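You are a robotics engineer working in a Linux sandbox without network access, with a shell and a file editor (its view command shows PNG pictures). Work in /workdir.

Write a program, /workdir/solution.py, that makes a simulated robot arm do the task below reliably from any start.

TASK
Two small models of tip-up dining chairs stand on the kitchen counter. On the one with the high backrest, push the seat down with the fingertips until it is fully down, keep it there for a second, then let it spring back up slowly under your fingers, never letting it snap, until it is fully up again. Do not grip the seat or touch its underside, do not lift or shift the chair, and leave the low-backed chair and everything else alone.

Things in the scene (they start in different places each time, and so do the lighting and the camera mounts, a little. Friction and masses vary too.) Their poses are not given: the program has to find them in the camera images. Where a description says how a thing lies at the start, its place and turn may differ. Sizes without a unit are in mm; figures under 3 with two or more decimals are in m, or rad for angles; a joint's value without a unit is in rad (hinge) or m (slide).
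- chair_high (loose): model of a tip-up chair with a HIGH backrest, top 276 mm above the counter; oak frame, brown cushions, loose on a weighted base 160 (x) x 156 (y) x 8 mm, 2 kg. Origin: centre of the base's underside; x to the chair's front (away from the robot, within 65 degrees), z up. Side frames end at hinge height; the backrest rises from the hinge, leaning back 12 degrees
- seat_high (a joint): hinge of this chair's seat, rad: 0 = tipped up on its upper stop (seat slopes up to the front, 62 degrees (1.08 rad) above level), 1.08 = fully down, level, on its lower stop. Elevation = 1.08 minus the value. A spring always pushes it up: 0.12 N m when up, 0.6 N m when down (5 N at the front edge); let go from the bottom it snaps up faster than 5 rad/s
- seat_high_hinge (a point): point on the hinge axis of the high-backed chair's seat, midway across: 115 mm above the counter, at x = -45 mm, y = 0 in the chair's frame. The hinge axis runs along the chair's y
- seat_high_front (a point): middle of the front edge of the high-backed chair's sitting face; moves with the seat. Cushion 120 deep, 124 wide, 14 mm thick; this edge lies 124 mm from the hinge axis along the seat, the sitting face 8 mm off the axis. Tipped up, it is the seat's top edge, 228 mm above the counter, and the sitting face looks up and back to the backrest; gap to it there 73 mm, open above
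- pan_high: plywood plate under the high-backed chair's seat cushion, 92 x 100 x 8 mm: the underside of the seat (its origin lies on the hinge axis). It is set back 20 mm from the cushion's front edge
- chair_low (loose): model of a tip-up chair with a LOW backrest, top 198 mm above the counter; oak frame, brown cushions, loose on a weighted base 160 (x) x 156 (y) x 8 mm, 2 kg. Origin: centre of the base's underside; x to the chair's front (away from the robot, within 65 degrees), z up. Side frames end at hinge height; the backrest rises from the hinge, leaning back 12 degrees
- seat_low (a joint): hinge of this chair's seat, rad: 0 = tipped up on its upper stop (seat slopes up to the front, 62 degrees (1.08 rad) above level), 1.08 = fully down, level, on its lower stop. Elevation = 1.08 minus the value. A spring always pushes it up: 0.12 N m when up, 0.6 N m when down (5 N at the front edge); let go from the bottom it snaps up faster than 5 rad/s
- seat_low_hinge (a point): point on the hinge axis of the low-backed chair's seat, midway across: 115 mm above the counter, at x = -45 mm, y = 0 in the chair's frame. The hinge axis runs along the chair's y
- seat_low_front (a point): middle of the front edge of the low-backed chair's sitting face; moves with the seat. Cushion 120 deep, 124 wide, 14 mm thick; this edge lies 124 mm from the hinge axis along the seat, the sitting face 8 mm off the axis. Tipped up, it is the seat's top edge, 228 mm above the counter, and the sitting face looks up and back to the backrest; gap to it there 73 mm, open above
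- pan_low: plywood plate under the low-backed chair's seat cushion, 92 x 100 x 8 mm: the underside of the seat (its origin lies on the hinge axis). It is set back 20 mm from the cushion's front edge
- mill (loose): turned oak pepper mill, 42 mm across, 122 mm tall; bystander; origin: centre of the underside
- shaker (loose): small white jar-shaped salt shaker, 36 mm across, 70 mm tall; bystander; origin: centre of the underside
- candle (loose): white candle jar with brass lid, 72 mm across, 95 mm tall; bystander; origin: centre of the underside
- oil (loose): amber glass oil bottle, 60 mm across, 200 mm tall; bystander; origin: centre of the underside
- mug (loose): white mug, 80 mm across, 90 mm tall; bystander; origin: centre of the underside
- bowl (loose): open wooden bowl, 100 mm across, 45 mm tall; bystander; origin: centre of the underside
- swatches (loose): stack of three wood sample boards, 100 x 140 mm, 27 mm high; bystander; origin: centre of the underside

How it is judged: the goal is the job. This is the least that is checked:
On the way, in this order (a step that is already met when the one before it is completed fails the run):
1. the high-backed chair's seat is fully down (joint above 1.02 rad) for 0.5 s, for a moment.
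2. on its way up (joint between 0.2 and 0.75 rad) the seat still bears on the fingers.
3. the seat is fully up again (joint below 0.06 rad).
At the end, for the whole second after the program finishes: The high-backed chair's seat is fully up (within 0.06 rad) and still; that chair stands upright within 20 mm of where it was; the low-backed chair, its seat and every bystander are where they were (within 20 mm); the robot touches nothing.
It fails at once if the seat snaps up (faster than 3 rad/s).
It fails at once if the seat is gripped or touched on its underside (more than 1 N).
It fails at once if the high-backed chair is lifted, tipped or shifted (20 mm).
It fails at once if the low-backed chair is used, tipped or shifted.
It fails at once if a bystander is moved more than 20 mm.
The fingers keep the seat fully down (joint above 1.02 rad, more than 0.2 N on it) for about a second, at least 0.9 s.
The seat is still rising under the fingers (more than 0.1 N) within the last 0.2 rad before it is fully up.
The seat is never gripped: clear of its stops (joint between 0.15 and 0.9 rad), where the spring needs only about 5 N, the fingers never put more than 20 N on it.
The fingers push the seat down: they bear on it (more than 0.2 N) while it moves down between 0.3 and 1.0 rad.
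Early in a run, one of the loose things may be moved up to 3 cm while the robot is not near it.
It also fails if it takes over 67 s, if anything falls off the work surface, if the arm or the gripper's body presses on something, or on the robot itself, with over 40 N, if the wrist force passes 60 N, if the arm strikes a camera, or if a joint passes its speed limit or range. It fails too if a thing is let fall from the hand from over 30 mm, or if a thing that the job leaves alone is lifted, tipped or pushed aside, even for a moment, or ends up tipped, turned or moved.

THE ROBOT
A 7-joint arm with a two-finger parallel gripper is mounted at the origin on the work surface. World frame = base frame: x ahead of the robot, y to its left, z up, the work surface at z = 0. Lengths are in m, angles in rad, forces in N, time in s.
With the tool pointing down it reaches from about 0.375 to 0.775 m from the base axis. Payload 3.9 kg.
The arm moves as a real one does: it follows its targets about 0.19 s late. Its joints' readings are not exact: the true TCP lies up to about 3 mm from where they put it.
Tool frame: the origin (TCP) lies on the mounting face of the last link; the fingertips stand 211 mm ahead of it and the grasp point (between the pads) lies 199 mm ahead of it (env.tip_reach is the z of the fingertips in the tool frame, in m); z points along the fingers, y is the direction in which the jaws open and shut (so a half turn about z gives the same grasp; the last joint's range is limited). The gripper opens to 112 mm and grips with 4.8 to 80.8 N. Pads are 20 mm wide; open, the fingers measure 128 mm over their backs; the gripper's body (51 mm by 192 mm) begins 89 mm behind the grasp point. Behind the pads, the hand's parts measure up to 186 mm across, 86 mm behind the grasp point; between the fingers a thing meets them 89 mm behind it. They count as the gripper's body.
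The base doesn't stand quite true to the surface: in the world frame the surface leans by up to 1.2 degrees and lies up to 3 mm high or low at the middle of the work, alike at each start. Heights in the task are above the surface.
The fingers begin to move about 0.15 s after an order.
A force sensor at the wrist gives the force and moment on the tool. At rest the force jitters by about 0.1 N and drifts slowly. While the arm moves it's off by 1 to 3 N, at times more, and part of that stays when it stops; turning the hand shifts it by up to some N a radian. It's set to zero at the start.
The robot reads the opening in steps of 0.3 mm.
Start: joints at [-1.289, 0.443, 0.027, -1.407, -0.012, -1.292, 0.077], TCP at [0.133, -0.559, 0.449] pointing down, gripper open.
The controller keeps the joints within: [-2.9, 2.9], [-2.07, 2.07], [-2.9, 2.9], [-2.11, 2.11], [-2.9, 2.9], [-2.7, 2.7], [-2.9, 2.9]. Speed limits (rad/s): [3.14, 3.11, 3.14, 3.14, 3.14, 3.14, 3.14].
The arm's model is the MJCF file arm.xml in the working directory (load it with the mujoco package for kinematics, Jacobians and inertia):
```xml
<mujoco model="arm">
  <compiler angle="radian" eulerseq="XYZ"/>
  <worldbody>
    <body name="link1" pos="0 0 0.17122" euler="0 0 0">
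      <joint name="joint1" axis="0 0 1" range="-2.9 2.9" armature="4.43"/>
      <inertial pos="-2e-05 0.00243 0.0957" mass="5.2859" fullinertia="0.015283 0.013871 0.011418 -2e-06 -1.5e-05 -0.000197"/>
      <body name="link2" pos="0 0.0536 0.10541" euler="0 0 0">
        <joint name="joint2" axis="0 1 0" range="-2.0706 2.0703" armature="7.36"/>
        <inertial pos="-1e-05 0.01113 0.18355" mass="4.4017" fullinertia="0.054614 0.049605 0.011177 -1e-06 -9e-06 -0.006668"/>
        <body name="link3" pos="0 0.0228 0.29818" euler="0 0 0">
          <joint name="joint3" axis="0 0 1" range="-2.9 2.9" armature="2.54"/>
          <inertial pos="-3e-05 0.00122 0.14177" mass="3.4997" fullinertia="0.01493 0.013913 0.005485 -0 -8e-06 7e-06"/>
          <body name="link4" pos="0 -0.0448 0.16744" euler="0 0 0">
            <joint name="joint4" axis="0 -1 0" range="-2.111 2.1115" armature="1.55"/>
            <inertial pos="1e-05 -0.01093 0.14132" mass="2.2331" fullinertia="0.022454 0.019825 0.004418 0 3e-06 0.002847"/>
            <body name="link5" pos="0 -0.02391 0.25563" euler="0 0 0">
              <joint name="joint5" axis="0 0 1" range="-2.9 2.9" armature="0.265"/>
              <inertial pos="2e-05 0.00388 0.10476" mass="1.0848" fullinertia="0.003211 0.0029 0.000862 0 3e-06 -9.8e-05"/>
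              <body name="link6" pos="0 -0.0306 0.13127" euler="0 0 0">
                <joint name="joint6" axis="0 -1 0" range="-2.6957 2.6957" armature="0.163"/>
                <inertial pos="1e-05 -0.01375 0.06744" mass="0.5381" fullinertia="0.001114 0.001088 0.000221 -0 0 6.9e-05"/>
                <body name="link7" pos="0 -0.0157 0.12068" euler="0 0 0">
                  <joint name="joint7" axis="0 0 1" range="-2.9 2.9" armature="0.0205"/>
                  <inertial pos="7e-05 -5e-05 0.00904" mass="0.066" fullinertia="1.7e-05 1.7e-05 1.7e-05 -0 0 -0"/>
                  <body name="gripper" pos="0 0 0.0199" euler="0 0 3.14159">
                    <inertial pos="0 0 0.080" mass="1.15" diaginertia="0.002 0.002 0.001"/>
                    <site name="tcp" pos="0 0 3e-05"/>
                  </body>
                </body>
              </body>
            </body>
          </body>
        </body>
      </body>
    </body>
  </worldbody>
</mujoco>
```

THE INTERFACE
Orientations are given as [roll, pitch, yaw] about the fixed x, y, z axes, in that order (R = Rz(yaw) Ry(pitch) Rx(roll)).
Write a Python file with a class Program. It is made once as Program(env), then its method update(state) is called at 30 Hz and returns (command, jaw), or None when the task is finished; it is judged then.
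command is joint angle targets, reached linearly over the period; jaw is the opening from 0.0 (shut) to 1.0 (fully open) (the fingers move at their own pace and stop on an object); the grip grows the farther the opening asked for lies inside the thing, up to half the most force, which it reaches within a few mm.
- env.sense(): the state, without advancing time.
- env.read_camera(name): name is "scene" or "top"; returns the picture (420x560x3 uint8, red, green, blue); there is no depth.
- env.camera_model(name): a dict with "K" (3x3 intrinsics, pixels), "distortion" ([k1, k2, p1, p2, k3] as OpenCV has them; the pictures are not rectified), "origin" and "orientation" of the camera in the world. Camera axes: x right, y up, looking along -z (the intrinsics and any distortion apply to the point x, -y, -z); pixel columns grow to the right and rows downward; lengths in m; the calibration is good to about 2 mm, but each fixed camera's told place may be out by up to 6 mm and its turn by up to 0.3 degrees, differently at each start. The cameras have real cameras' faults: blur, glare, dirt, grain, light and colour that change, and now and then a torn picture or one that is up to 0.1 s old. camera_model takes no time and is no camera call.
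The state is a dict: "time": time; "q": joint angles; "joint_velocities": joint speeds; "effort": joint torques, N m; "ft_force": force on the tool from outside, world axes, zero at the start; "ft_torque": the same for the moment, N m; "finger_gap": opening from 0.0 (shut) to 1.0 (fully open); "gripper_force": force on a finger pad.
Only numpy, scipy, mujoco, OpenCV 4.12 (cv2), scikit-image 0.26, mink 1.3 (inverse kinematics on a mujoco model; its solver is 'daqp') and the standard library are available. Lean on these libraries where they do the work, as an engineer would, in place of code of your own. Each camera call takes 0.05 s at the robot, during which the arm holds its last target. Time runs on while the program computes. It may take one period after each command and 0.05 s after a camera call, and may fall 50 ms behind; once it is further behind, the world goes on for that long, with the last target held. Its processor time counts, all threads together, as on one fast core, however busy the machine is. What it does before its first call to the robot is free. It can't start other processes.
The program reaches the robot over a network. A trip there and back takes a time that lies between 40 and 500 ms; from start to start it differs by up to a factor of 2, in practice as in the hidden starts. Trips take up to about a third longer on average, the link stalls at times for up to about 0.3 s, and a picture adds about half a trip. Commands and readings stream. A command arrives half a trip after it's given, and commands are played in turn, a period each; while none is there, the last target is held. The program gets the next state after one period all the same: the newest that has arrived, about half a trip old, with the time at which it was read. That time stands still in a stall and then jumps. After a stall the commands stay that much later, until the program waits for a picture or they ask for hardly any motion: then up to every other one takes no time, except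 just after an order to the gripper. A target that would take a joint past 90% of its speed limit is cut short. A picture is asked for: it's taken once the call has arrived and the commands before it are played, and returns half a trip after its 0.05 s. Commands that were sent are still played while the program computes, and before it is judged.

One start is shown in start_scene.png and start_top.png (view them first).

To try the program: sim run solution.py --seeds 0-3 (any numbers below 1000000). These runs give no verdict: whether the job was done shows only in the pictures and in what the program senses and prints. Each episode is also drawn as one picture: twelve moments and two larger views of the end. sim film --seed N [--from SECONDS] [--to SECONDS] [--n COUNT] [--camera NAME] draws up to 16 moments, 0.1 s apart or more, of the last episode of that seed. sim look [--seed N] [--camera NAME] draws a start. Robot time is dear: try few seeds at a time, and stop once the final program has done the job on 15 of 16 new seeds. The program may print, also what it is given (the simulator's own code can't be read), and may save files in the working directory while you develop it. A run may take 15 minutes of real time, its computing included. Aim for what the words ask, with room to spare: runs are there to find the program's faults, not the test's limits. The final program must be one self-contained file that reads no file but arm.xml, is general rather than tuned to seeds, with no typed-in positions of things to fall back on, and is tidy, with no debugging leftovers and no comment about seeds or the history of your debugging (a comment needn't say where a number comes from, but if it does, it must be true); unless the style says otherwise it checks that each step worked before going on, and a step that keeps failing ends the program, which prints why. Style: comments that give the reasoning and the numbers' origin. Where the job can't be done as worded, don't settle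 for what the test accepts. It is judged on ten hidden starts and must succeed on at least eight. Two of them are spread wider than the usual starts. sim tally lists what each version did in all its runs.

View /workdir/start_scene.png

View /workdir/start_top.png

```bash
cd /workdir; ls -la; sim --help; sim run --help; sim look --help; sim film --help; nproc; python -V; pip list 2>/dev/null
```

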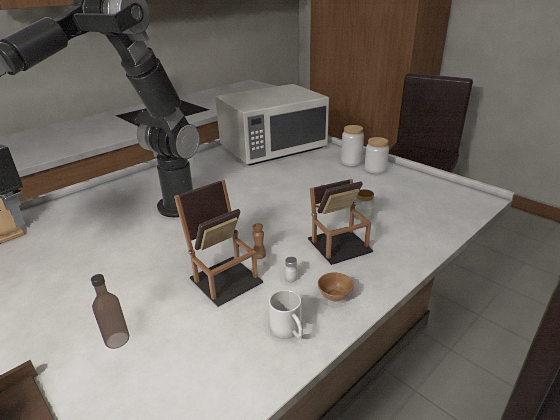

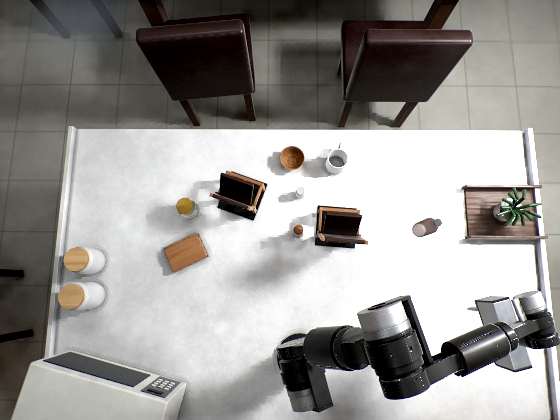

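```text
total 680
drwxr-xr-x  3 agent agent   4096 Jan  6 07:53 .
drwxr-xr-x 23 root  root    4096 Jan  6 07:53 ..
-rw-r--r--  1 agent agent   2404 Jan  1  1970 arm.xml
drwxr-xr-x  2 agent agent   4096 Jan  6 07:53 pics
-rw-r--r--  1 agent agent 373127 Jan  1  1970 start_scene.png
-rw-r--r--  1 agent agent 300496 Jan  1  1970 start_top.png
usage: sim [-h] {run,look,film,tally} ...

positional arguments:
  {run,look,film,tally}

options:
  -h, --help            show this help message and exit
usage: sim run [-h] [--seeds SEEDS] [--film] program

positional arguments:
  program

options:
  -h, --help     show this help message and exit
  --seeds SEEDS
  --film
usage: sim look [-h] [--seed SEED] [--camera CAMERA]

options:
  -h, --help       show this help message and exit
  --seed SEED
  --camera CAMERA
usage: sim film [-h] [--seed SEED] [--from START] [--to STOP] [--n N]
                [--camera CAMERA]

options:
  -h, --help       show this help message and exit
  --seed SEED
  --from START
  --to STOP
  --n N
  --camera CAMERA
4
Python 3.13.15
```

```bash
cd /workdir; mkdir -p dev data; cat > dev/grab.py <<'E'
import numpy as np, pickle, time, os
class Program:
    def __init__(s, env):
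        s.env=env
    def update(s, st):
        e=s.env
        d={'st':st,'tip':e.tip_reach}
        for c in ('scene','top'):
            d[c]=[e.read_camera(c) for _ in range(3)]
            d[c+'_m']=e.camera_model(c)
        n=len(os.listdir('/workdir/data'))
        pickle.dump(d,open('/workdir/data/g%02d_%d.pkl'%(n,os.getpid()),'wb'))
        print(n,st,e.sense()['time'],d['scene_m'],d['top_m'],e.tip_reach)
        return None
E
time sim run dev/grab.py --seeds 0-5; ls data pics; sim look --seed 7; sim tally
```

```text
seed 0: ran (2.78 s)
  peaks (forces smoothed over 0.04 s; joint_speed as a share of its limit): {'wrist_N': 0.02, 'joint_speed': 0.0}
  printed:
    3 {'time': 0.0, 'q': array([-1.28912334,  0.44352261,  0.02751945, -1.40801743, -0.01210231,
           -1.29164001,  0.07703605]), 'joint_velocities': array([-0.00069971, -0.00019372, -0.00025817,  0.0005902 ,  0.00065407,
            0.00084195,  0.00081445]), 'effort': array([  0.06570852, -33.19501054,  -1.45557464,  12.92421779,
            -0.71101267,  -0.04072549,   0.04680027]), 'ft_force': array([0., 0., 0.]), 'ft_torque': array([-0.00206708, -0.00133706, -0.00310921]), 'gripper_force': 0.0, 'finger_gap': 0.999179304192685} 1.4083 {'K': array([[404.2675    ,   0.        , 282.69666667],
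           [  0.        , 404.39      , 211.36083333],
           [  0.        ,   0.        ,   1.        ]]), 'distortion': array([ 5.900e-03, -4.444e-02, -1.500e-04, -7.000e-05,  3.001e-02]), 'origin': array([ 1.26595388, -0.65247028,  0.81619435]), 'orientation': array([0.99234635, 0.00317548, 0.79400695])} {'K': array([[403.4275    ,   0.        , 281.775     ],
           [  0.        , 403.29916667, 209.22583333],
           [  0.        ,   0.        ,   1.        ]]), 'distortion': array([ 7.630e-03, -4.988e-02, -9.000e-05, -4.700e-04,  3.309e-02]), 'origin': array([0.25646698, 0.06768073, 1.55532515]), 'orientation': array([ 0.19971811, -0.00908762, -1.57808228])} 0.2108
seed 1: ran (2.36 s)
  peaks (forces smoothed over 0.04 s; joint_speed as a share of its limit): {'wrist_N': 0.02, 'joint_speed': 0.0}
  printed:
    1 {'time': 0.0, 'q': array([-1.28910016,  0.44354386,  0.02748711, -1.4080405 , -0.01209576,
           -1.29157869,  0.07699022]), 'joint_velocities': array([-5.91098084e-04,  8.21255642e-05,  1.15892095e-03,  1.23275925e-03,
            7.47303928e-04,  2.78156621e-04,  1.02724624e-03]), 'effort': array([ 7.25338983e-02, -3.31442233e+01, -1.43115935e+00,  1.29846743e+01,
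           -6.65772016e-01, -2.12196236e-02,  4.60050803e-02]), 'ft_force': array([0., 0., 0.]), 'ft_torque': array([ 0.0030682 , -0.00701991,  0.00207691]), 'gripper_force': 0.0, 'finger_gap': 0.999179304192685} 1.0167 {'K': array([[404.2675    ,   0.        , 282.69666667],
           [  0.        , 404.39      , 211.36083333],
           [  0.        ,   0.        ,   1.        ]]), 'distortion': array([ 5.900e-03, -4.444e-02, -1.500e-04, -7.000e-05,  3.001e-02]), 'origin': array([ 1.26875746, -0.67419853,  0.77799771]), 'orientation': array([ 1.02397085, -0.00282996,  0.7798177 ])} {'K': array([[403.4275    ,   0.        , 281.775     ],
           [  0.        , 403.29916667, 209.22583333],
           [  0.        ,   0.        ,   1.        ]]), 'distortion': array([ 7.630e-03, -4.988e-02, -9.000e-05, -4.700e-04,  3.309e-02]), 'origin': array([0.23895538, 0.07842588, 1.57629235]), 'orientation': array([ 2.06029683e-01,  1.17018252e-03, -1.60773715e+00])} 0.2108
seed 2: ran (2.84 s)
  peaks (forces smoothed over 0.04 s; joint_speed as a share of its limit): {'wrist_N': 0.02, 'joint_speed': 0.0}
  printed:
    2 {'time': 0.0, 'q': array([-1.28906895,  0.44354465,  0.02750203, -1.40801959, -0.01212099,
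           -1.29156009,  0.07700568]), 'joint_velocities': array([ 5.06056120e-04,  3.78476140e-04,  8.02092338e-04,  4.87093768e-05,
            6.55613121e-04, -1.00831687e-04,  7.97648698e-04]), 'effort': array([ 6.47923024e-02, -3.31908402e+01, -1.50706494e+00,  1.29236638e+01,
           -6.97098954e-01, -3.72786324e-02, -8.13418535e-03]), 'ft_force': array([0., 0., 0.]), 'ft_torque': array([ 0.00077272,  0.00403131, -0.0021956 ]), 'gripper_force': 0.0, 'finger_gap': 0.999179304192685} 1.475 {'K': array([[404.2675    ,   0.        , 282.69666667],
           [  0.        , 404.39      , 211.36083333],
           [  0.        ,   0.        ,   1.        ]]), 'distortion': array([ 5.900e-03, -4.444e-02, -1.500e-04, -7.000e-05,  3.001e-02]), 'origin': array([ 1.28526598, -0.64643044,  0.80191863]), 'orientation': array([0.99401824, 0.02621653, 0.79745052])} {'K': array([[403.4275    ,   0.        , 281.775     ],
           [  0.        , 403.29916667, 209.22583333],
           [  0.        ,   0.        ,   1.        ]]), 'distortion': array([ 7.630e-03, -4.988e-02, -9.000e-05, -4.700e-04,  3.309e-02]), 'origin': array([0.25038339, 0.09542424, 1.58146534]), 'orientation': array([ 0.2048353 , -0.0104281 , -1.65649298])} 0.2108
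seed 3: ran (2.4 s)
  peaks (forces smoothed over 0.04 s; joint_speed as a share of its limit): {'wrist_N': 0.02, 'joint_speed': 0.0}
  printed:
    0 {'time': 0.0, 'q': array([-1.28909144,  0.44354048,  0.02747887, -1.40802222, -0.01206456,
           -1.2915909 ,  0.07701299]), 'joint_velocities': array([ 0.00011835,  0.00052507,  0.00021039,  0.00022165,  0.00029576,
           -0.00073757,  0.00070079]), 'effort': array([ 1.16354615e-01, -3.31691523e+01, -1.48054946e+00,  1.28772822e+01,
           -6.98419330e-01, -7.80042884e-03,  5.66045999e-02]), 'ft_force': array([0., 0., 0.]), 'ft_torque': array([-0.00204202, -0.00283878, -0.00434099]), 'gripper_force': 0.0, 'finger_gap': 0.999179304192685} 1.0583 {'K': array([[404.2675    ,   0.        , 282.69666667],
           [  0.        , 404.39      , 211.36083333],
           [  0.        ,   0.        ,   1.        ]]), 'distortion': array([ 5.900e-03, -4.444e-02, -1.500e-04, -7.000e-05,  3.001e-02]), 'origin': array([ 1.28448946, -0.66186018,  0.8033201 ]), 'orientation': array([0.99379184, 0.01082733, 0.79831426])} {'K': array([[403.4275    ,   0.        , 281.775     ],
           [  0.        , 403.29916667, 209.22583333],
           [  0.        ,   0.        ,   1.        ]]), 'distortion': array([ 7.630e-03, -4.988e-02, -9.000e-05, -4.700e-04,  3.309e-02]), 'origin': array([0.26341285, 0.07863405, 1.58251707]), 'orientation': array([ 0.17817823, -0.00480021, -1.54772607])} 0.2108
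seed 4: ran (2.78 s)
  peaks (forces smoothed over 0.04 s; joint_speed as a share of its limit): {'wrist_N': 0.02, 'joint_speed': 0.0}
  printed:
    4 {'time': 0.0, 'q': array([-1.28909469,  0.44354484,  0.02749548, -1.40800363, -0.01209093,
           -1.29159248,  0.07696267]), 'joint_velocities': array([-1.71708079e-04, -2.15939228e-04,  1.59803027e-05,  7.65375441e-04,
            5.80632102e-04, -4.34423423e-04,  6.98861825e-04]), 'effort': array([ 8.30181947e-02, -3.32319426e+01, -1.49910878e+00,  1.29329776e+01,
           -7.21523087e-01,  2.95817695e-02, -2.04373941e-02]), 'ft_force': array([0., 0., 0.]), 'ft_torque': array([ 0.00806303, -0.0057912 ,  0.00865877]), 'gripper_force': 0.0, 'finger_gap': 0.999179304192685} 1.4083 {'K': array([[404.2675    ,   0.        , 282.69666667],
           [  0.        , 404.39      , 211.36083333],
           [  0.        ,   0.        ,   1.        ]]), 'distortion': array([ 5.900e-03, -4.444e-02, -1.500e-04, -7.000e-05,  3.001e-02]), 'origin': array([ 1.28206092, -0.6367811 ,  0.80275379]), 'orientation': array([1.01504088, 0.01601652, 0.80620358])} {'K': array([[403.4275    ,   0.        , 281.775     ],
           [  0.        , 403.29916667, 209.22583333],
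           [  0.        ,   0.        ,   1.        ]]), 'distortion': array([ 7.630e-03, -4.988e-02, -9.000e-05, -4.700e-04,  3.309e-02]), 'origin': array([0.24001054, 0.06535126, 1.57978901]), 'orientation': array([ 0.20634715, -0.01180939, -1.49489524])} 0.2108
seed 5: ran (3.22 s)
  peaks (forces smoothed over 0.04 s; joint_speed as a share of its limit): {'wrist_N': 0.02, 'joint_speed': 0.0}
  printed:
    5 {'time': 0.0, 'q': array([-1.28908969,  0.44352025,  0.02748945, -1.40805758, -0.01208652,
           -1.29162162,  0.07695565]), 'joint_velocities': array([-0.00032127, -0.0005445 ,  0.00058284,  0.00057862,  0.00062316,
           -0.00122242,  0.00026822]), 'effort': array([  0.10420144, -33.24427796,  -1.45256145,  12.85390513,
            -0.73068777,  -0.04989157,   0.06752579]), 'ft_force': array([0., 0., 0.]), 'ft_torque': array([-0.00068142,  0.00182394,  0.0029238 ]), 'gripper_force': 0.0, 'finger_gap': 0.999179304192685} 1.8417 {'K': array([[404.2675    ,   0.        , 282.69666667],
           [  0.        , 404.39      , 211.36083333],
           [  0.        ,   0.        ,   1.        ]]), 'distortion': array([ 5.900e-03, -4.444e-02, -1.500e-04, -7.000e-05,  3.001e-02]), 'origin': array([ 1.27228928, -0.66479074,  0.80217044]), 'orientation': array([ 1.00600692, -0.0114284 ,  0.79251785])} {'K': array([[403.4275    ,   0.        , 281.775     ],
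           [  0.        , 403.29916667, 209.22583333],
           [  0.        ,   0.        ,   1.        ]]), 'distortion': array([ 7.630e-03, -4.988e-02, -9.000e-05, -4.700e-04,  3.309e-02]), 'origin': array([0.24891105, 0.09019517, 1.56725974]), 'orientation': array([ 0.19687577, -0.02062001, -1.58680768])} 0.2108
6 run
data:
g00_900.pkl
g01_894.pkl
g02_897.pkl
g03_892.pkl
g04_2110.pkl
g05_2113.pkl

pics:
picture: /workdir/pics/look_1.png
version 1, dev/grab.py: 6 runs, on seeds 0-5; peak wrist force 0 N, highest fall 0 mm, largest shift of a thing to be left alone 0 mm
The program as it stands hasn't run.

real	0m8.738s
user	0m0.033s
sys	0m0.000s
```

```bash
cd /workdir; cat > dev/m.py <<'E'
import pickle,glob,cv2,numpy as np
fs=sorted(glob.glob('data/g*.pkl'))
D=[pickle.load(open(f,'rb')) for f in fs]
for cam in ('scene','top'):
    ims=[d[cam][0][:,:,::-1] for d in D]
    cv2.imwrite(f'pics/all_{cam}.png',np.vstack([np.hstack(ims[:3]),np.hstack(ims[3:6])]))
im=np.mean(D[3]['scene'],0).astype(np.uint8)[160:330,150:400,::-1]
cv2.imwrite('pics/z.png',cv2.resize(im,None,fx=6,fy=6,interpolation=cv2.INTER_CUBIC))
im=np.mean(D[3]['top'],0).astype(np.uint8)[150:270,190:390,::-1]
cv2.imwrite('pics/z2.png',cv2.resize(im,None,fx=7,fy=7,interpolation=cv2.INTER_CUBIC))
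E
python dev/m.py
```

View /workdir/pics/all_scene.png

View /workdir/pics/all_top.png

View /workdir/pics/z.png

View /workdir/pics/z2.png

View /workdir/pics/look_1.png

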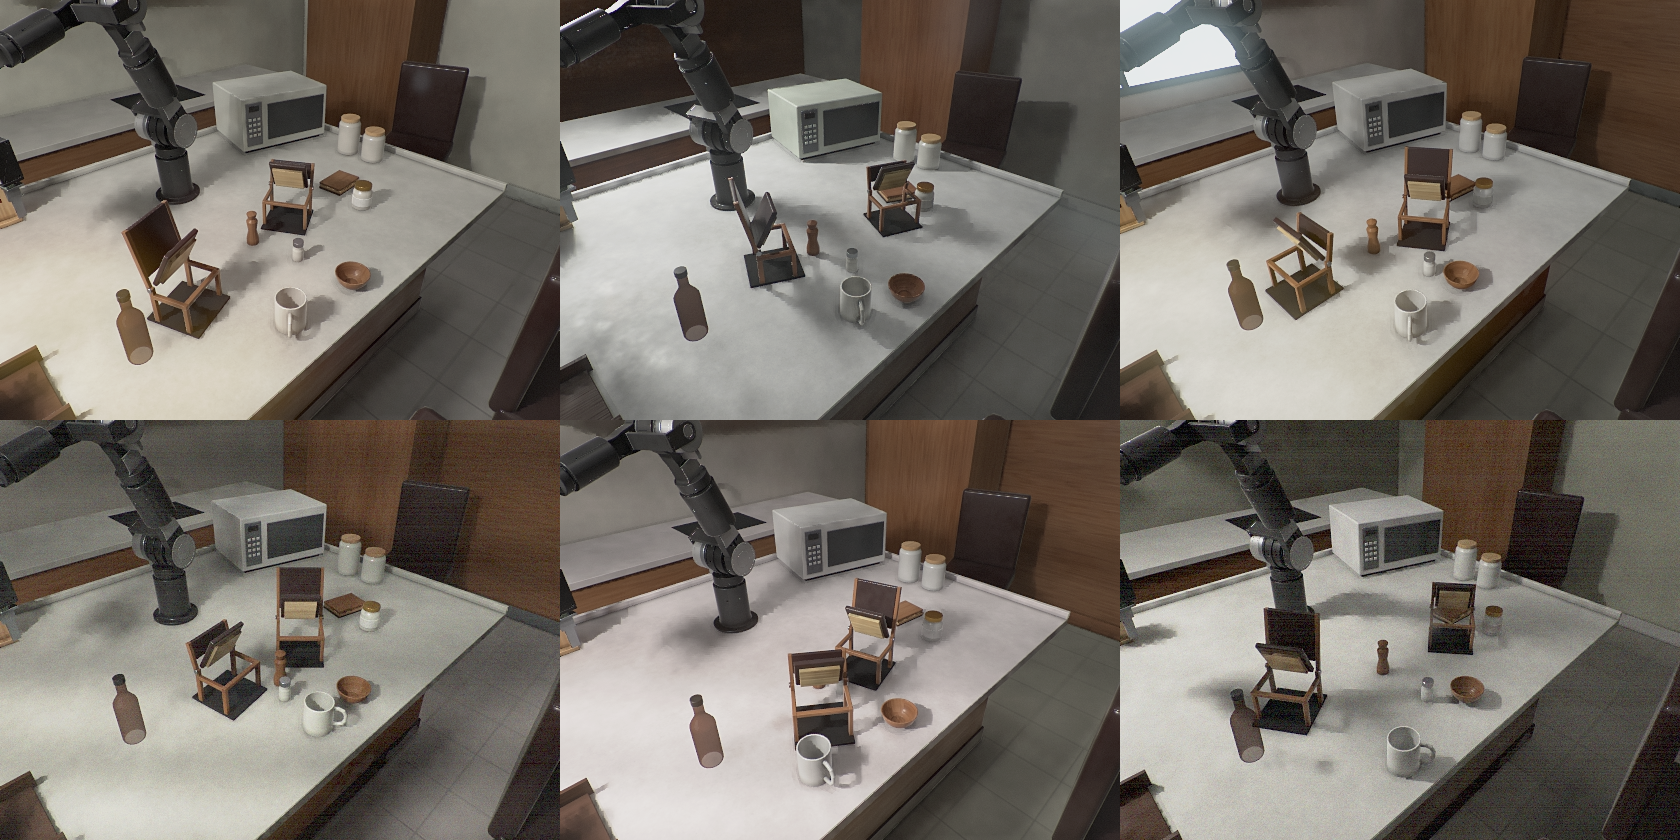

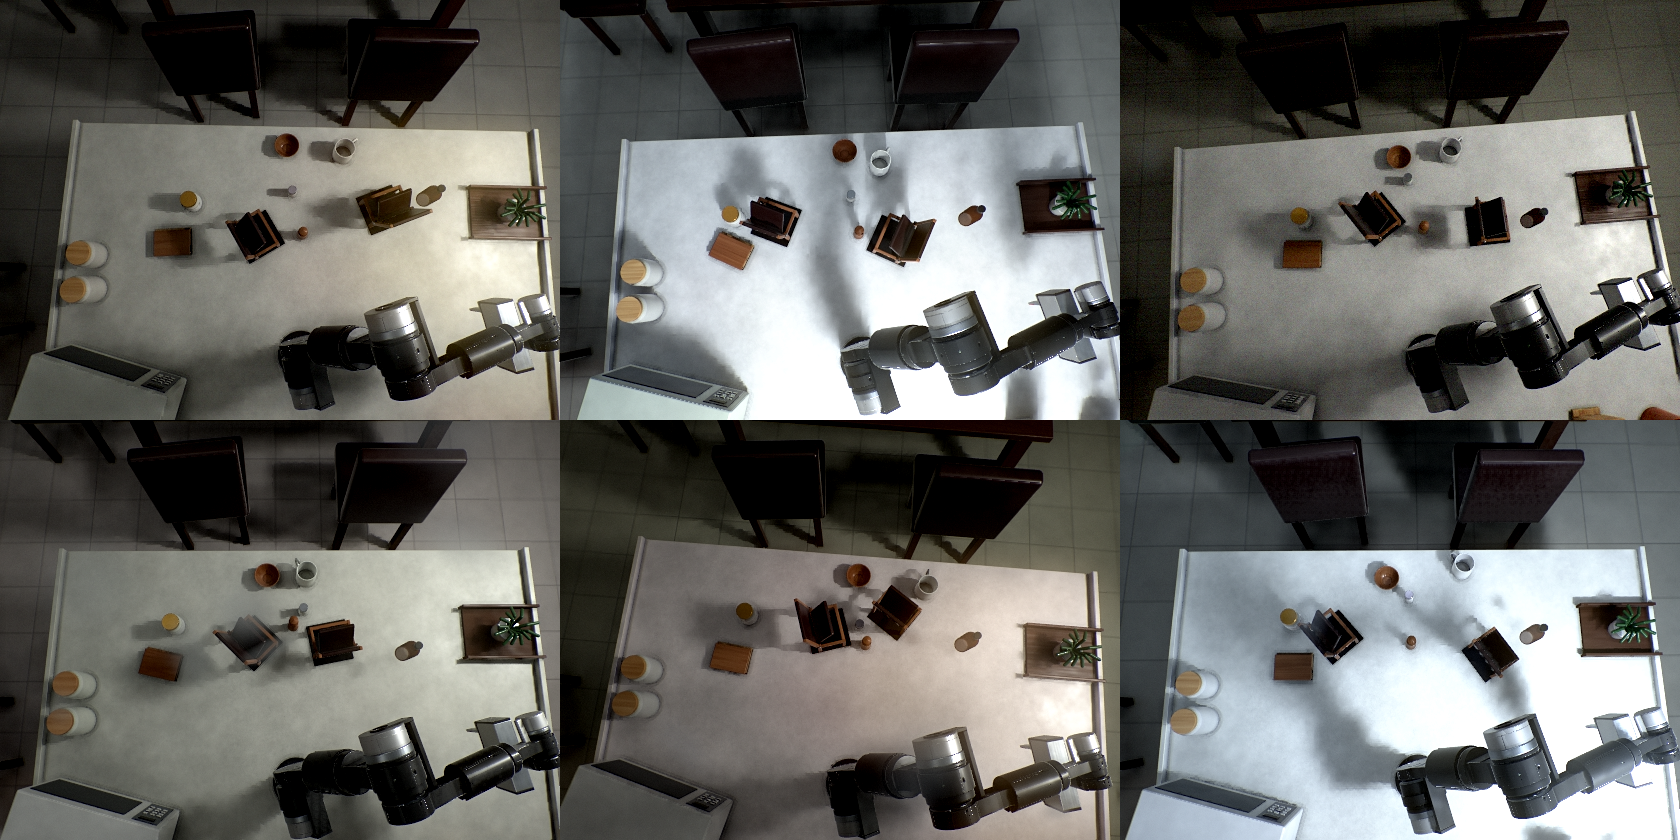

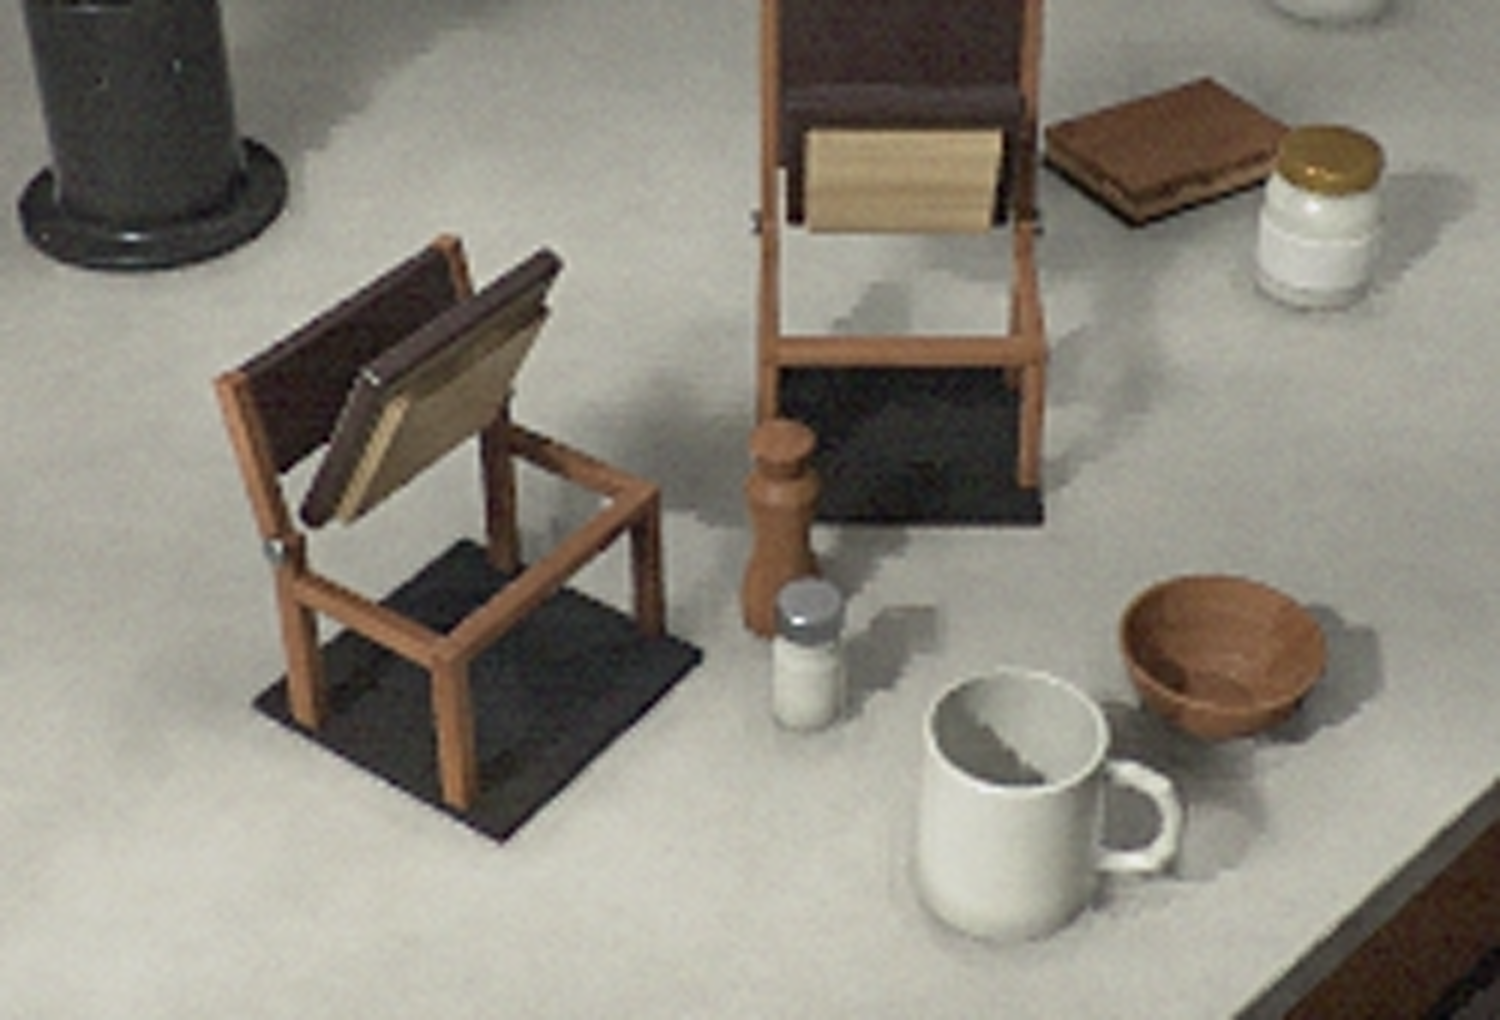

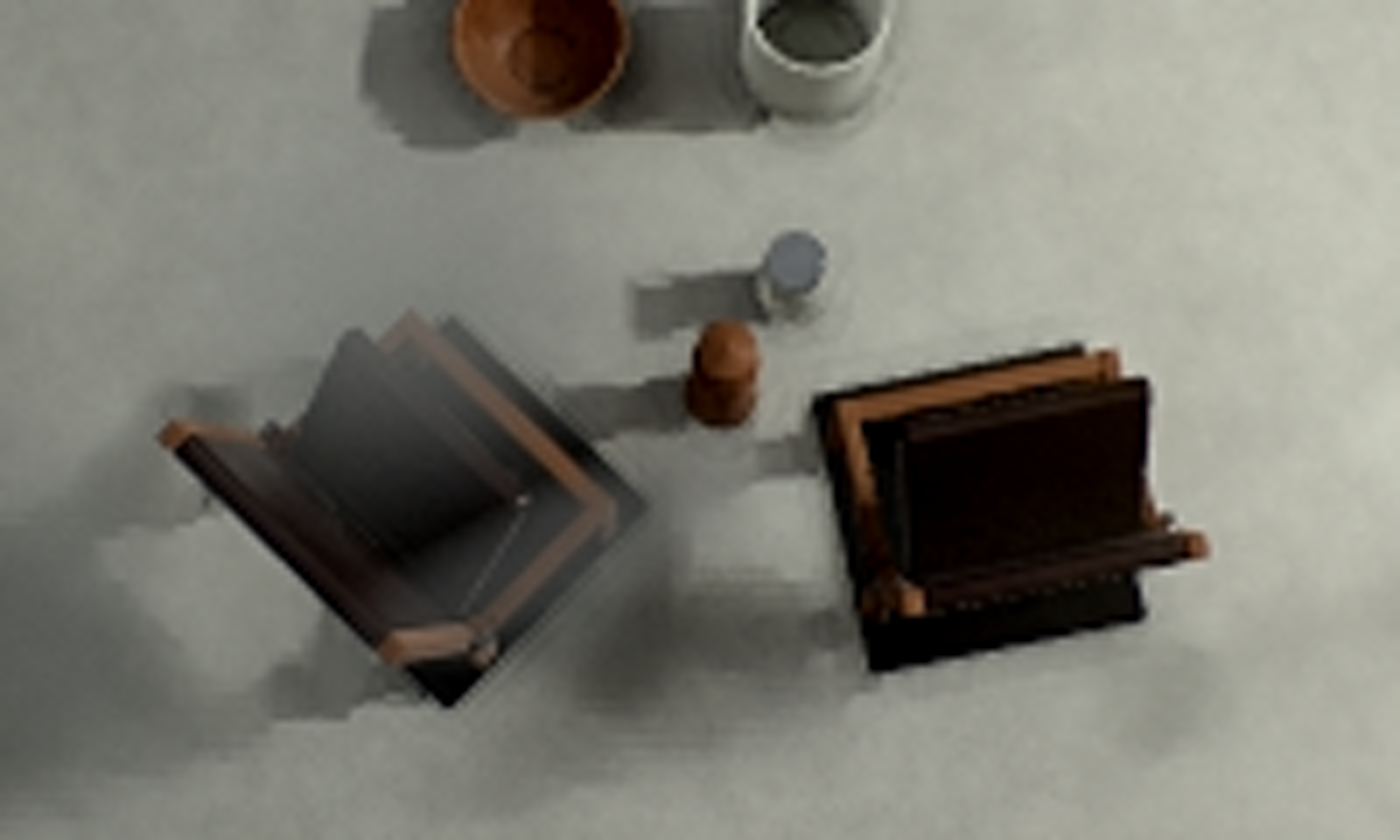

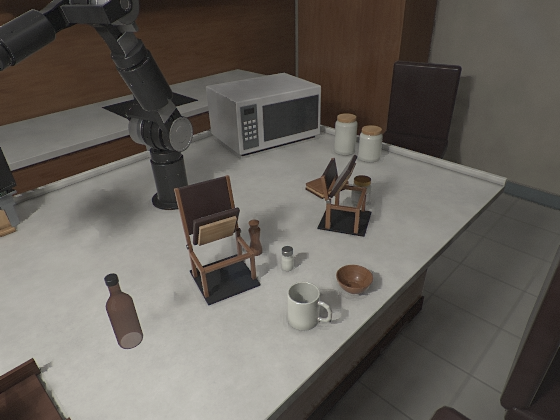

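```bash
cd /workdir; cat > dev/vis.py <<'E'
import numpy as np, cv2, itertools
from scipy.spatial.transform import Rotation
cv2.setNumThreads(1)
HINGE=np.array([-0.045,0,0.115]); SEAT_TRAVEL=1.08
BACK_TOP={'high':0.276,'low':0.198}
G=dict(legy=70.,leg=6.,frontx=58.,railz=94.,rail=6.,sidez=94.,post=6.,b0=25.,b1=2.,bt=5.,bo=0.,rearx=-45.,posty=70.,po=0.,pt=0.)
BASE,OAK,CUSHION,PLY=range(4)
CORNERS=np.array(list(itertools.product((-1,1),repeat=3)),float)
def box(x,y,z,el=None):
    lo,hi=np.array([x,y,z],float).T/1000
    p=(lo+hi)/2+CORNERS*(hi-lo)/2
    if el is None: return p
    c,s=np.cos(el),np.sin(el)
    return HINGE+p@np.array([[c,0,s],[0,1,0],[-s,0,c]])
def chair_parts(kind,eye,seat=0.):
    g=G; pm=lambda c,h:(c-h,c+h)
    lean=np.radians(102); el=SEAT_TRAVEL-seat
    L=(BACK_TOP[kind]-HINGE[2])*1000/np.sin(lean)
    parts=[(BASE,box((-80,80),(-78,78),(0,8)))]
    for s in (-1,1):
        y=pm(s*g['legy'],g['leg'])
        parts+=[(OAK,box(pm(g['rearx'],g['leg']),y,(8,115))),(OAK,box(pm(g['frontx'],g['leg']),y,(8,g['railz']+g['rail']))),
                (OAK,box((-45,g['frontx']),y,pm(g['sidez'],g['rail'])))]
    parts.append((OAK,box(pm(g['frontx'],g['leg']),(-g['legy'],g['legy']),pm(g['railz'],g['rail']))))
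    near=1 if eye[1]>0 else -1
    post=lambda s:(OAK,box((0,L+g['pt']),pm(s*g['posty'],g['post']),pm(g['po'],g['post']),lean))
    back=[post(-near),(CUSHION,box((g['b0'],L-g['b1']),(-64,64),pm(g['bo'],g['bt']),lean)),post(near)]
    st=[(PLY,box((12,104),(-50,50),(-14,-6),el)),(CUSHION,box((4,124),(-62,62),(-6,8),el))]
    above=lambda a:(eye-HINGE)@[-np.sin(a),0,np.cos(a)]>0
    if not above(el): st.reverse()
    return parts+(st+back if above((lean+el)/2) else back+st)
def rotz(a):
    c,s=np.cos(a),np.sin(a); return np.array([[c,-s,0],[s,c,0],[0,0,1.]])
NOMINAL=np.array([[.15,.15,.15],[.62,.38,.24],[.22,.16,.16],[.7,.6,.42]],np.float32)
MIX=np.array([[1/3,1/3,1/3],[1,0,-1]],np.float32)
def band(im,fine,coarse):
    return cv2.GaussianBlur(im,(0,0),fine)-cv2.GaussianBlur(im,(0,0),coarse)
class View:
    def __init__(s,model,pics):
        s.K=model['K']; s.eye=np.asarray(model['origin'])
        s.R=Rotation.from_euler('xyz',model['orientation']).as_matrix()*[1,-1,-1]
        im=np.median(pics,axis=0).astype(np.float32)
        im=cv2.undistort(im,s.K,np.asarray(model['distortion']))
        s.raw=im
        bg=cv2.morphologyEx(cv2.medianBlur(im.astype(np.uint8),5),cv2.MORPH_CLOSE,np.ones((71,71),np.uint8))
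        bg=cv2.blur(bg.astype(np.float32),(41,41))
        s.rel=im/np.maximum(bg,20)
        s.feat=s.rel@MIX.T
    def project(s,p):
        c=(p-s.eye)@s.R@s.K.T
        return c[...,:2]/c[...,2:]
    def window(s,xy,r=0.13):
        uv=s.project(np.r_[xy,0.14]+CORNERS*[r,r,0.15])
        lo=np.clip(np.floor(uv.min(0)),0,[540,400]).astype(int); hi=np.clip(np.ceil(uv.max(0)),lo+20,[560,420]).astype(int)
        return lo,hi
    def draw(s,kind,pose,win,seat=0.,ss=3):
        lo,hi=win; R=rotz(pose[2]); o=np.array([pose[0],pose[1],0])
        parts=chair_parts(kind,(s.eye-o)@R,seat)
        uv=s.project(np.array([p for _,p in parts])@R.T+o)
        uv=np.round(((uv-lo+.5)*ss-.5)*16).astype(np.int32)
        w,h=hi-lo
        im=np.zeros((h*ss,w*ss,4),np.uint8)
        for (m,_),p in zip(parts,uv):
            cv2.fillConvexPoly(im,cv2.convexHull(p),(255*np.eye(4)[m]).tolist(),shift=4)
        return cv2.resize(im,(int(w),int(h)),interpolation=cv2.INTER_AREA).astype(np.float32)/255
    def crop(s,im,win):
        lo,hi=win; return im[lo[1]:hi[1],lo[0]:hi[0]]
    def refine(s,kind,pose,seat=0.,scales=((1.5,5),)*3+((.8,2.5),)*4,win=None):
        pose=np.array(pose,float); win=win or s.window(pose[:2],0.11)
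        steps=np.array([.002,.002,.02])
        for sc in scales:
            obs=band(s.crop(s.feat,win),*sc).reshape(-1,2)
            cov=s.draw(kind,pose,win,seat)
            A=band(cov,*sc).reshape(-1,4)
            use=np.abs(A).sum(1)>.01
            A=A[use];o=obs[use]
            col=(NOMINAL-1)@MIX.T
            for _ in range(2):
                r=o-A@col; w=1/(1+(r**2).sum(1,keepdims=True)/.06**2)
                col=np.linalg.solve(A.T@(A*w)+.5*np.eye(4),A.T@(o*w)+.5*(NOMINAL-1)@MIX.T).astype(np.float32)
            r=o-A@col
            J=np.stack([band((s.draw(kind,pose+d,win,seat)-s.draw(kind,pose-d,win,seat))@col/2,*sc).reshape(-1,2)[use] for d in np.diag(steps)],-1)
            sw=np.sqrt(w)
            d=np.linalg.lstsq((J*sw[...,None]).reshape(-1,3),(r*sw).ravel(),rcond=None)[0]
            pose+=np.clip(1.3*d,-3,3)*steps
        pred=A@col
        ncc=(pred*o).sum()/np.sqrt((pred**2).sum()*(o**2).sum())
        s.col=col
        return pose,float(ncc),float((o**2).sum()-(r**2).sum())
def spots(views,n=4):
    xs=np.arange(.15,.92,.01); ys=np.arange(-.7,.7,.01)
    g=np.stack(np.meshgrid(xs,ys,indexing='ij'),-1)
    sc=np.ones(g.shape[:2])
    for v in views:
        dark=cv2.blur(np.clip((.6-v.rel[...,2])/.3,0,1),(25,25))
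        t=0
        for z in (0,.08,.16):
            uv=v.project(np.dstack([g,np.full(g.shape[:2],z)])).astype(np.float32)
            t=t+cv2.remap(dark,uv,None,cv2.INTER_LINEAR)/3
        sc*=t
    r=np.linalg.norm(g,axis=-1); sc[(r<.28)|(r>.92)]=0
    out=[]
    for _ in range(n):
        i=np.unravel_index(sc.argmax(),sc.shape); out.append((g[i],sc[i]))
        sc[np.linalg.norm(g-g[i],axis=-1)<.13]=0
    return out
def coarse(views,xy,kind):
    off=np.arange(-.06,.0601,.004); g=np.stack(np.meshgrid(off,off,indexing='ij'),-1)
    yaws=np.radians(np.arange(-180,180,10)); tot=np.zeros((len(yaws),)+g.shape[:2])
    for v in views:
        win=v.window(xy,.10); lo,hi=win; P=40
        im=cv2.copyMakeBorder(band(v.feat,1.5,6),P,P,P,P,cv2.BORDER_CONSTANT)[lo[1]:hi[1]+2*P,lo[0]:hi[0]+2*P]
        c=np.r_[xy,.1]; sh=(v.project(c+np.dstack([g,0*g[...,0]]))-v.project(c)+P).astype(np.float32)
        for k,yaw in enumerate(yaws):
            t=band(v.draw(kind,[*xy,yaw],win,ss=1)@((NOMINAL-1)@MIX.T),1.5,6)
            m=cv2.matchTemplate(im,t,cv2.TM_CCORR_NORMED)
            tot[k]+=cv2.remap(cv2.dilate(m,np.ones((3,3))),sh,None,cv2.INTER_LINEAR)/len(views)
    k,i,j=np.unravel_index(tot.argmax(),tot.shape)
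    return np.r_[xy+g[i,j],yaws[k]],tot.max()
E
cat > dev/t1.py <<'E'
import sys,pickle,glob,time; sys.path.insert(0,'dev')
from vis import *
np.set_printoptions(precision=3,suppress=True)
res=[]
for f in sorted(glob.glob('data/g*.pkl')):
    d=pickle.load(open(f,'rb')); t=time.process_time()
    V=[View(d[c+'_m'],d[c]) for c in ('scene','top')]
    print(f)
    for xy,sc in spots(V):
        for kind in ('high','low'):
            p,s=coarse(V,xy,kind)
            if s<.4: print('  ',xy,round(sc,2),kind,round(s,2));continue
            r=[v.refine(kind,p) for v in V]
            print('  ',xy,round(sc,2),kind,p,round(s,2),*[(a,round(b,2),round(c)) for a,b,c in r])
            res.append((f,tuple(xy),kind,r))
    print(time.process_time()-t)
pickle.dump(res,open('dev/res.pkl','wb'))
E
OMP_NUM_THREADS=1 OPENBLAS_NUM_THREADS=1 python dev/t1.py
```

```text
data/g00_900.pkl
   [ 0.55 -0.32] 0.71 high [ 0.554 -0.312  0.349] 0.69 (array([ 0.557, -0.312,  0.384]), 0.61, 23) (array([ 0.555, -0.316,  0.368]), 0.74, 14)
   [ 0.55 -0.32] 0.71 low [ 0.554 -0.312  0.349] 0.61 (array([ 0.557, -0.312,  0.376]), 0.59, 20) (array([ 0.556, -0.316,  0.38 ]), 0.65, 9)
   [0.43 0.16] 0.5 high [ 0.438  0.172 -1.047] 0.57 (array([ 0.443,  0.172, -1.002]), 0.58, 17) (array([ 0.437,  0.173, -1.016]), 0.62, 12)
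   [0.43 0.16] 0.5 low [ 0.438  0.172 -1.047] 0.74 (array([ 0.443,  0.172, -1.002]), 0.75, 25) (array([ 0.437,  0.174, -1.022]), 0.82, 25)
   [ 0.58 -0.47] 0.33 high 0.19
   [ 0.58 -0.47] 0.33 low 0.18
   [0.41 0.47] 0.28 high 0.22
   [0.41 0.47] 0.28 low 0.23
2.1947489210000004
data/g01_894.pkl
   [0.53 0.33] 0.85 high [ 0.53   0.322 -0.349] 0.55 (array([ 0.539,  0.314, -0.412]), 0.56, 15) (array([ 0.529,  0.33 , -0.396]), 0.67, 18)
   [0.53 0.33] 0.85 low [ 0.53   0.322 -0.349] 0.64 (array([ 0.539,  0.315, -0.406]), 0.66, 22) (array([ 0.527,  0.331, -0.39 ]), 0.76, 23)
   [ 0.44 -0.17] 0.76 high [ 0.44  -0.13   1.047] 0.58 (array([ 0.447, -0.139,  1.066]), 0.56, 11) (array([ 0.435, -0.128,  1.105]), 0.78, 22)
   [ 0.44 -0.17] 0.76 low [ 0.44  -0.138  1.047] 0.5 (array([ 0.447, -0.14 ,  1.09 ]), 0.55, 9) (array([ 0.434, -0.13 ,  1.113]), 0.63, 12)
   [0.42 0.48] 0.61 high 0.2
   [0.42 0.48] 0.61 low 0.21
   [ 0.58 -0.68] 0.33 high 0.27
   [ 0.58 -0.68] 0.33 low 0.27
2.0026615219999995
data/g02_897.pkl
   [ 0.5  -0.25] 0.77 high [ 0.484 -0.274 -1.571] 0.66 (array([ 0.479, -0.274, -1.579]), 0.54, 17) (array([ 0.486, -0.275, -1.545]), 0.76, 16)
   [ 0.5  -0.25] 0.77 low [ 0.484 -0.274 -1.571] 0.72 (array([ 0.478, -0.273, -1.573]), 0.61, 24) (array([ 0.486, -0.275, -1.55 ]), 0.78, 18)
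   [0.42 0.42] 0.53 high 0.2
   [0.42 0.42] 0.53 low 0.17
   [0.52 0.13] 0.52 high [ 0.54   0.154 -1.047] 0.71 (array([ 0.537,  0.155, -0.967]), 0.79, 30) (array([ 0.542,  0.154, -0.976]), 0.79, 26)
   [0.52 0.13] 0.52 low [ 0.54   0.154 -1.047] 0.61 (array([ 0.537,  0.155, -0.963]), 0.72, 20) (array([ 0.542,  0.154, -0.985]), 0.71, 20)
   [ 0.48 -0.44] 0.27 high 0.17
   [ 0.48 -0.44] 0.27 low 0.18
2.11462855
data/g03_892.pkl
   [ 0.52 -0.15] 0.68 high [ 0.512 -0.134  0.175] 0.68 (array([ 0.504, -0.13 ,  0.166]), 0.62, 22) (array([ 0.518, -0.131,  0.185]), 0.75, 17)
   [ 0.52 -0.15] 0.68 low [ 0.508 -0.13   0.175] 0.77 (array([ 0.503, -0.129,  0.165]), 0.7, 28) (array([ 0.517, -0.132,  0.186]), 0.79, 20)
   [0.52 0.2 ] 0.42 high [ 0.512  0.168 -0.698] 0.64 (array([ 0.504,  0.17 , -0.784]), 0.74, 21) (array([ 0.515,  0.164, -0.772]), 0.73, 9)
   [0.52 0.2 ] 0.42 low [ 0.512  0.168 -0.698] 0.52 (array([ 0.505,  0.169, -0.783]), 0.69, 14) (array([ 0.515,  0.164, -0.777]), 0.62, 6)
   [0.43 0.5 ] 0.33 high 0.2
   [0.43 0.5 ] 0.33 low 0.22
   [ 0.58 -0.67] 0.29 high 0.28
   [ 0.58 -0.67] 0.29 low 0.3
2.0341666679999992
data/g04_2110.pkl
   [ 0.67 -0.12] 0.58 high [ 0.65  -0.128 -0.698] 0.48 (array([ 0.65 , -0.127, -0.627]), 0.49, 11) (array([ 0.65 , -0.131, -0.619]), 0.68, 9)
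   [ 0.67 -0.12] 0.58 low [ 0.65  -0.128 -0.698] 0.56 (array([ 0.648, -0.126, -0.627]), 0.58, 17) (array([ 0.65 , -0.13 , -0.619]), 0.72, 11)
   [0.55 0.1 ] 0.53 high [ 0.562  0.136 -1.222] 0.67 (array([ 0.56 ,  0.136, -1.263]), 0.6, 17) (array([ 0.559,  0.137, -1.259]), 0.8, 27)
   [0.55 0.1 ] 0.53 low [ 0.562  0.136 -1.222] 0.53 (array([ 0.559,  0.136, -1.243]), 0.56, 13) (array([ 0.559,  0.136, -1.265]), 0.64, 15)
   [0.41 0.45] 0.45 high 0.19
   [0.41 0.45] 0.45 low 0.22
   [ 0.56 -0.68] 0.4 high 0.3
   [ 0.56 -0.68] 0.4 low 0.31
2.144142474999999
data/g05_2113.pkl
   [0.53 0.32] 0.86 high [ 0.534  0.312 -0.873] 0.52 (array([ 0.536,  0.311, -0.874]), 0.63, 13) (array([ 0.533,  0.316, -0.855]), 0.66, 13)
   [0.53 0.32] 0.86 low [ 0.534  0.312 -0.873] 0.67 (array([ 0.536,  0.311, -0.874]), 0.78, 18) (array([ 0.533,  0.316, -0.863]), 0.78, 18)
   [ 0.46 -0.25] 0.68 high [ 0.456 -0.286 -1.047] 0.65 (array([ 0.457, -0.287, -0.978]), 0.65, 27) (array([ 0.456, -0.285, -0.972]), 0.69, 8)
   [ 0.46 -0.25] 0.68 low [ 0.456 -0.286 -1.047] 0.62 (array([ 0.456, -0.288, -0.956]), 0.64, 22) (array([ 0.456, -0.286, -0.973]), 0.67, 7)
   [0.41 0.45] 0.61 high 0.23
   [0.41 0.45] 0.61 low 0.23
   [ 0.59 -0.68] 0.58 high 0.31
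   [ 0.59 -0.68] 0.58 low 0.31
2.0410615450000016
```

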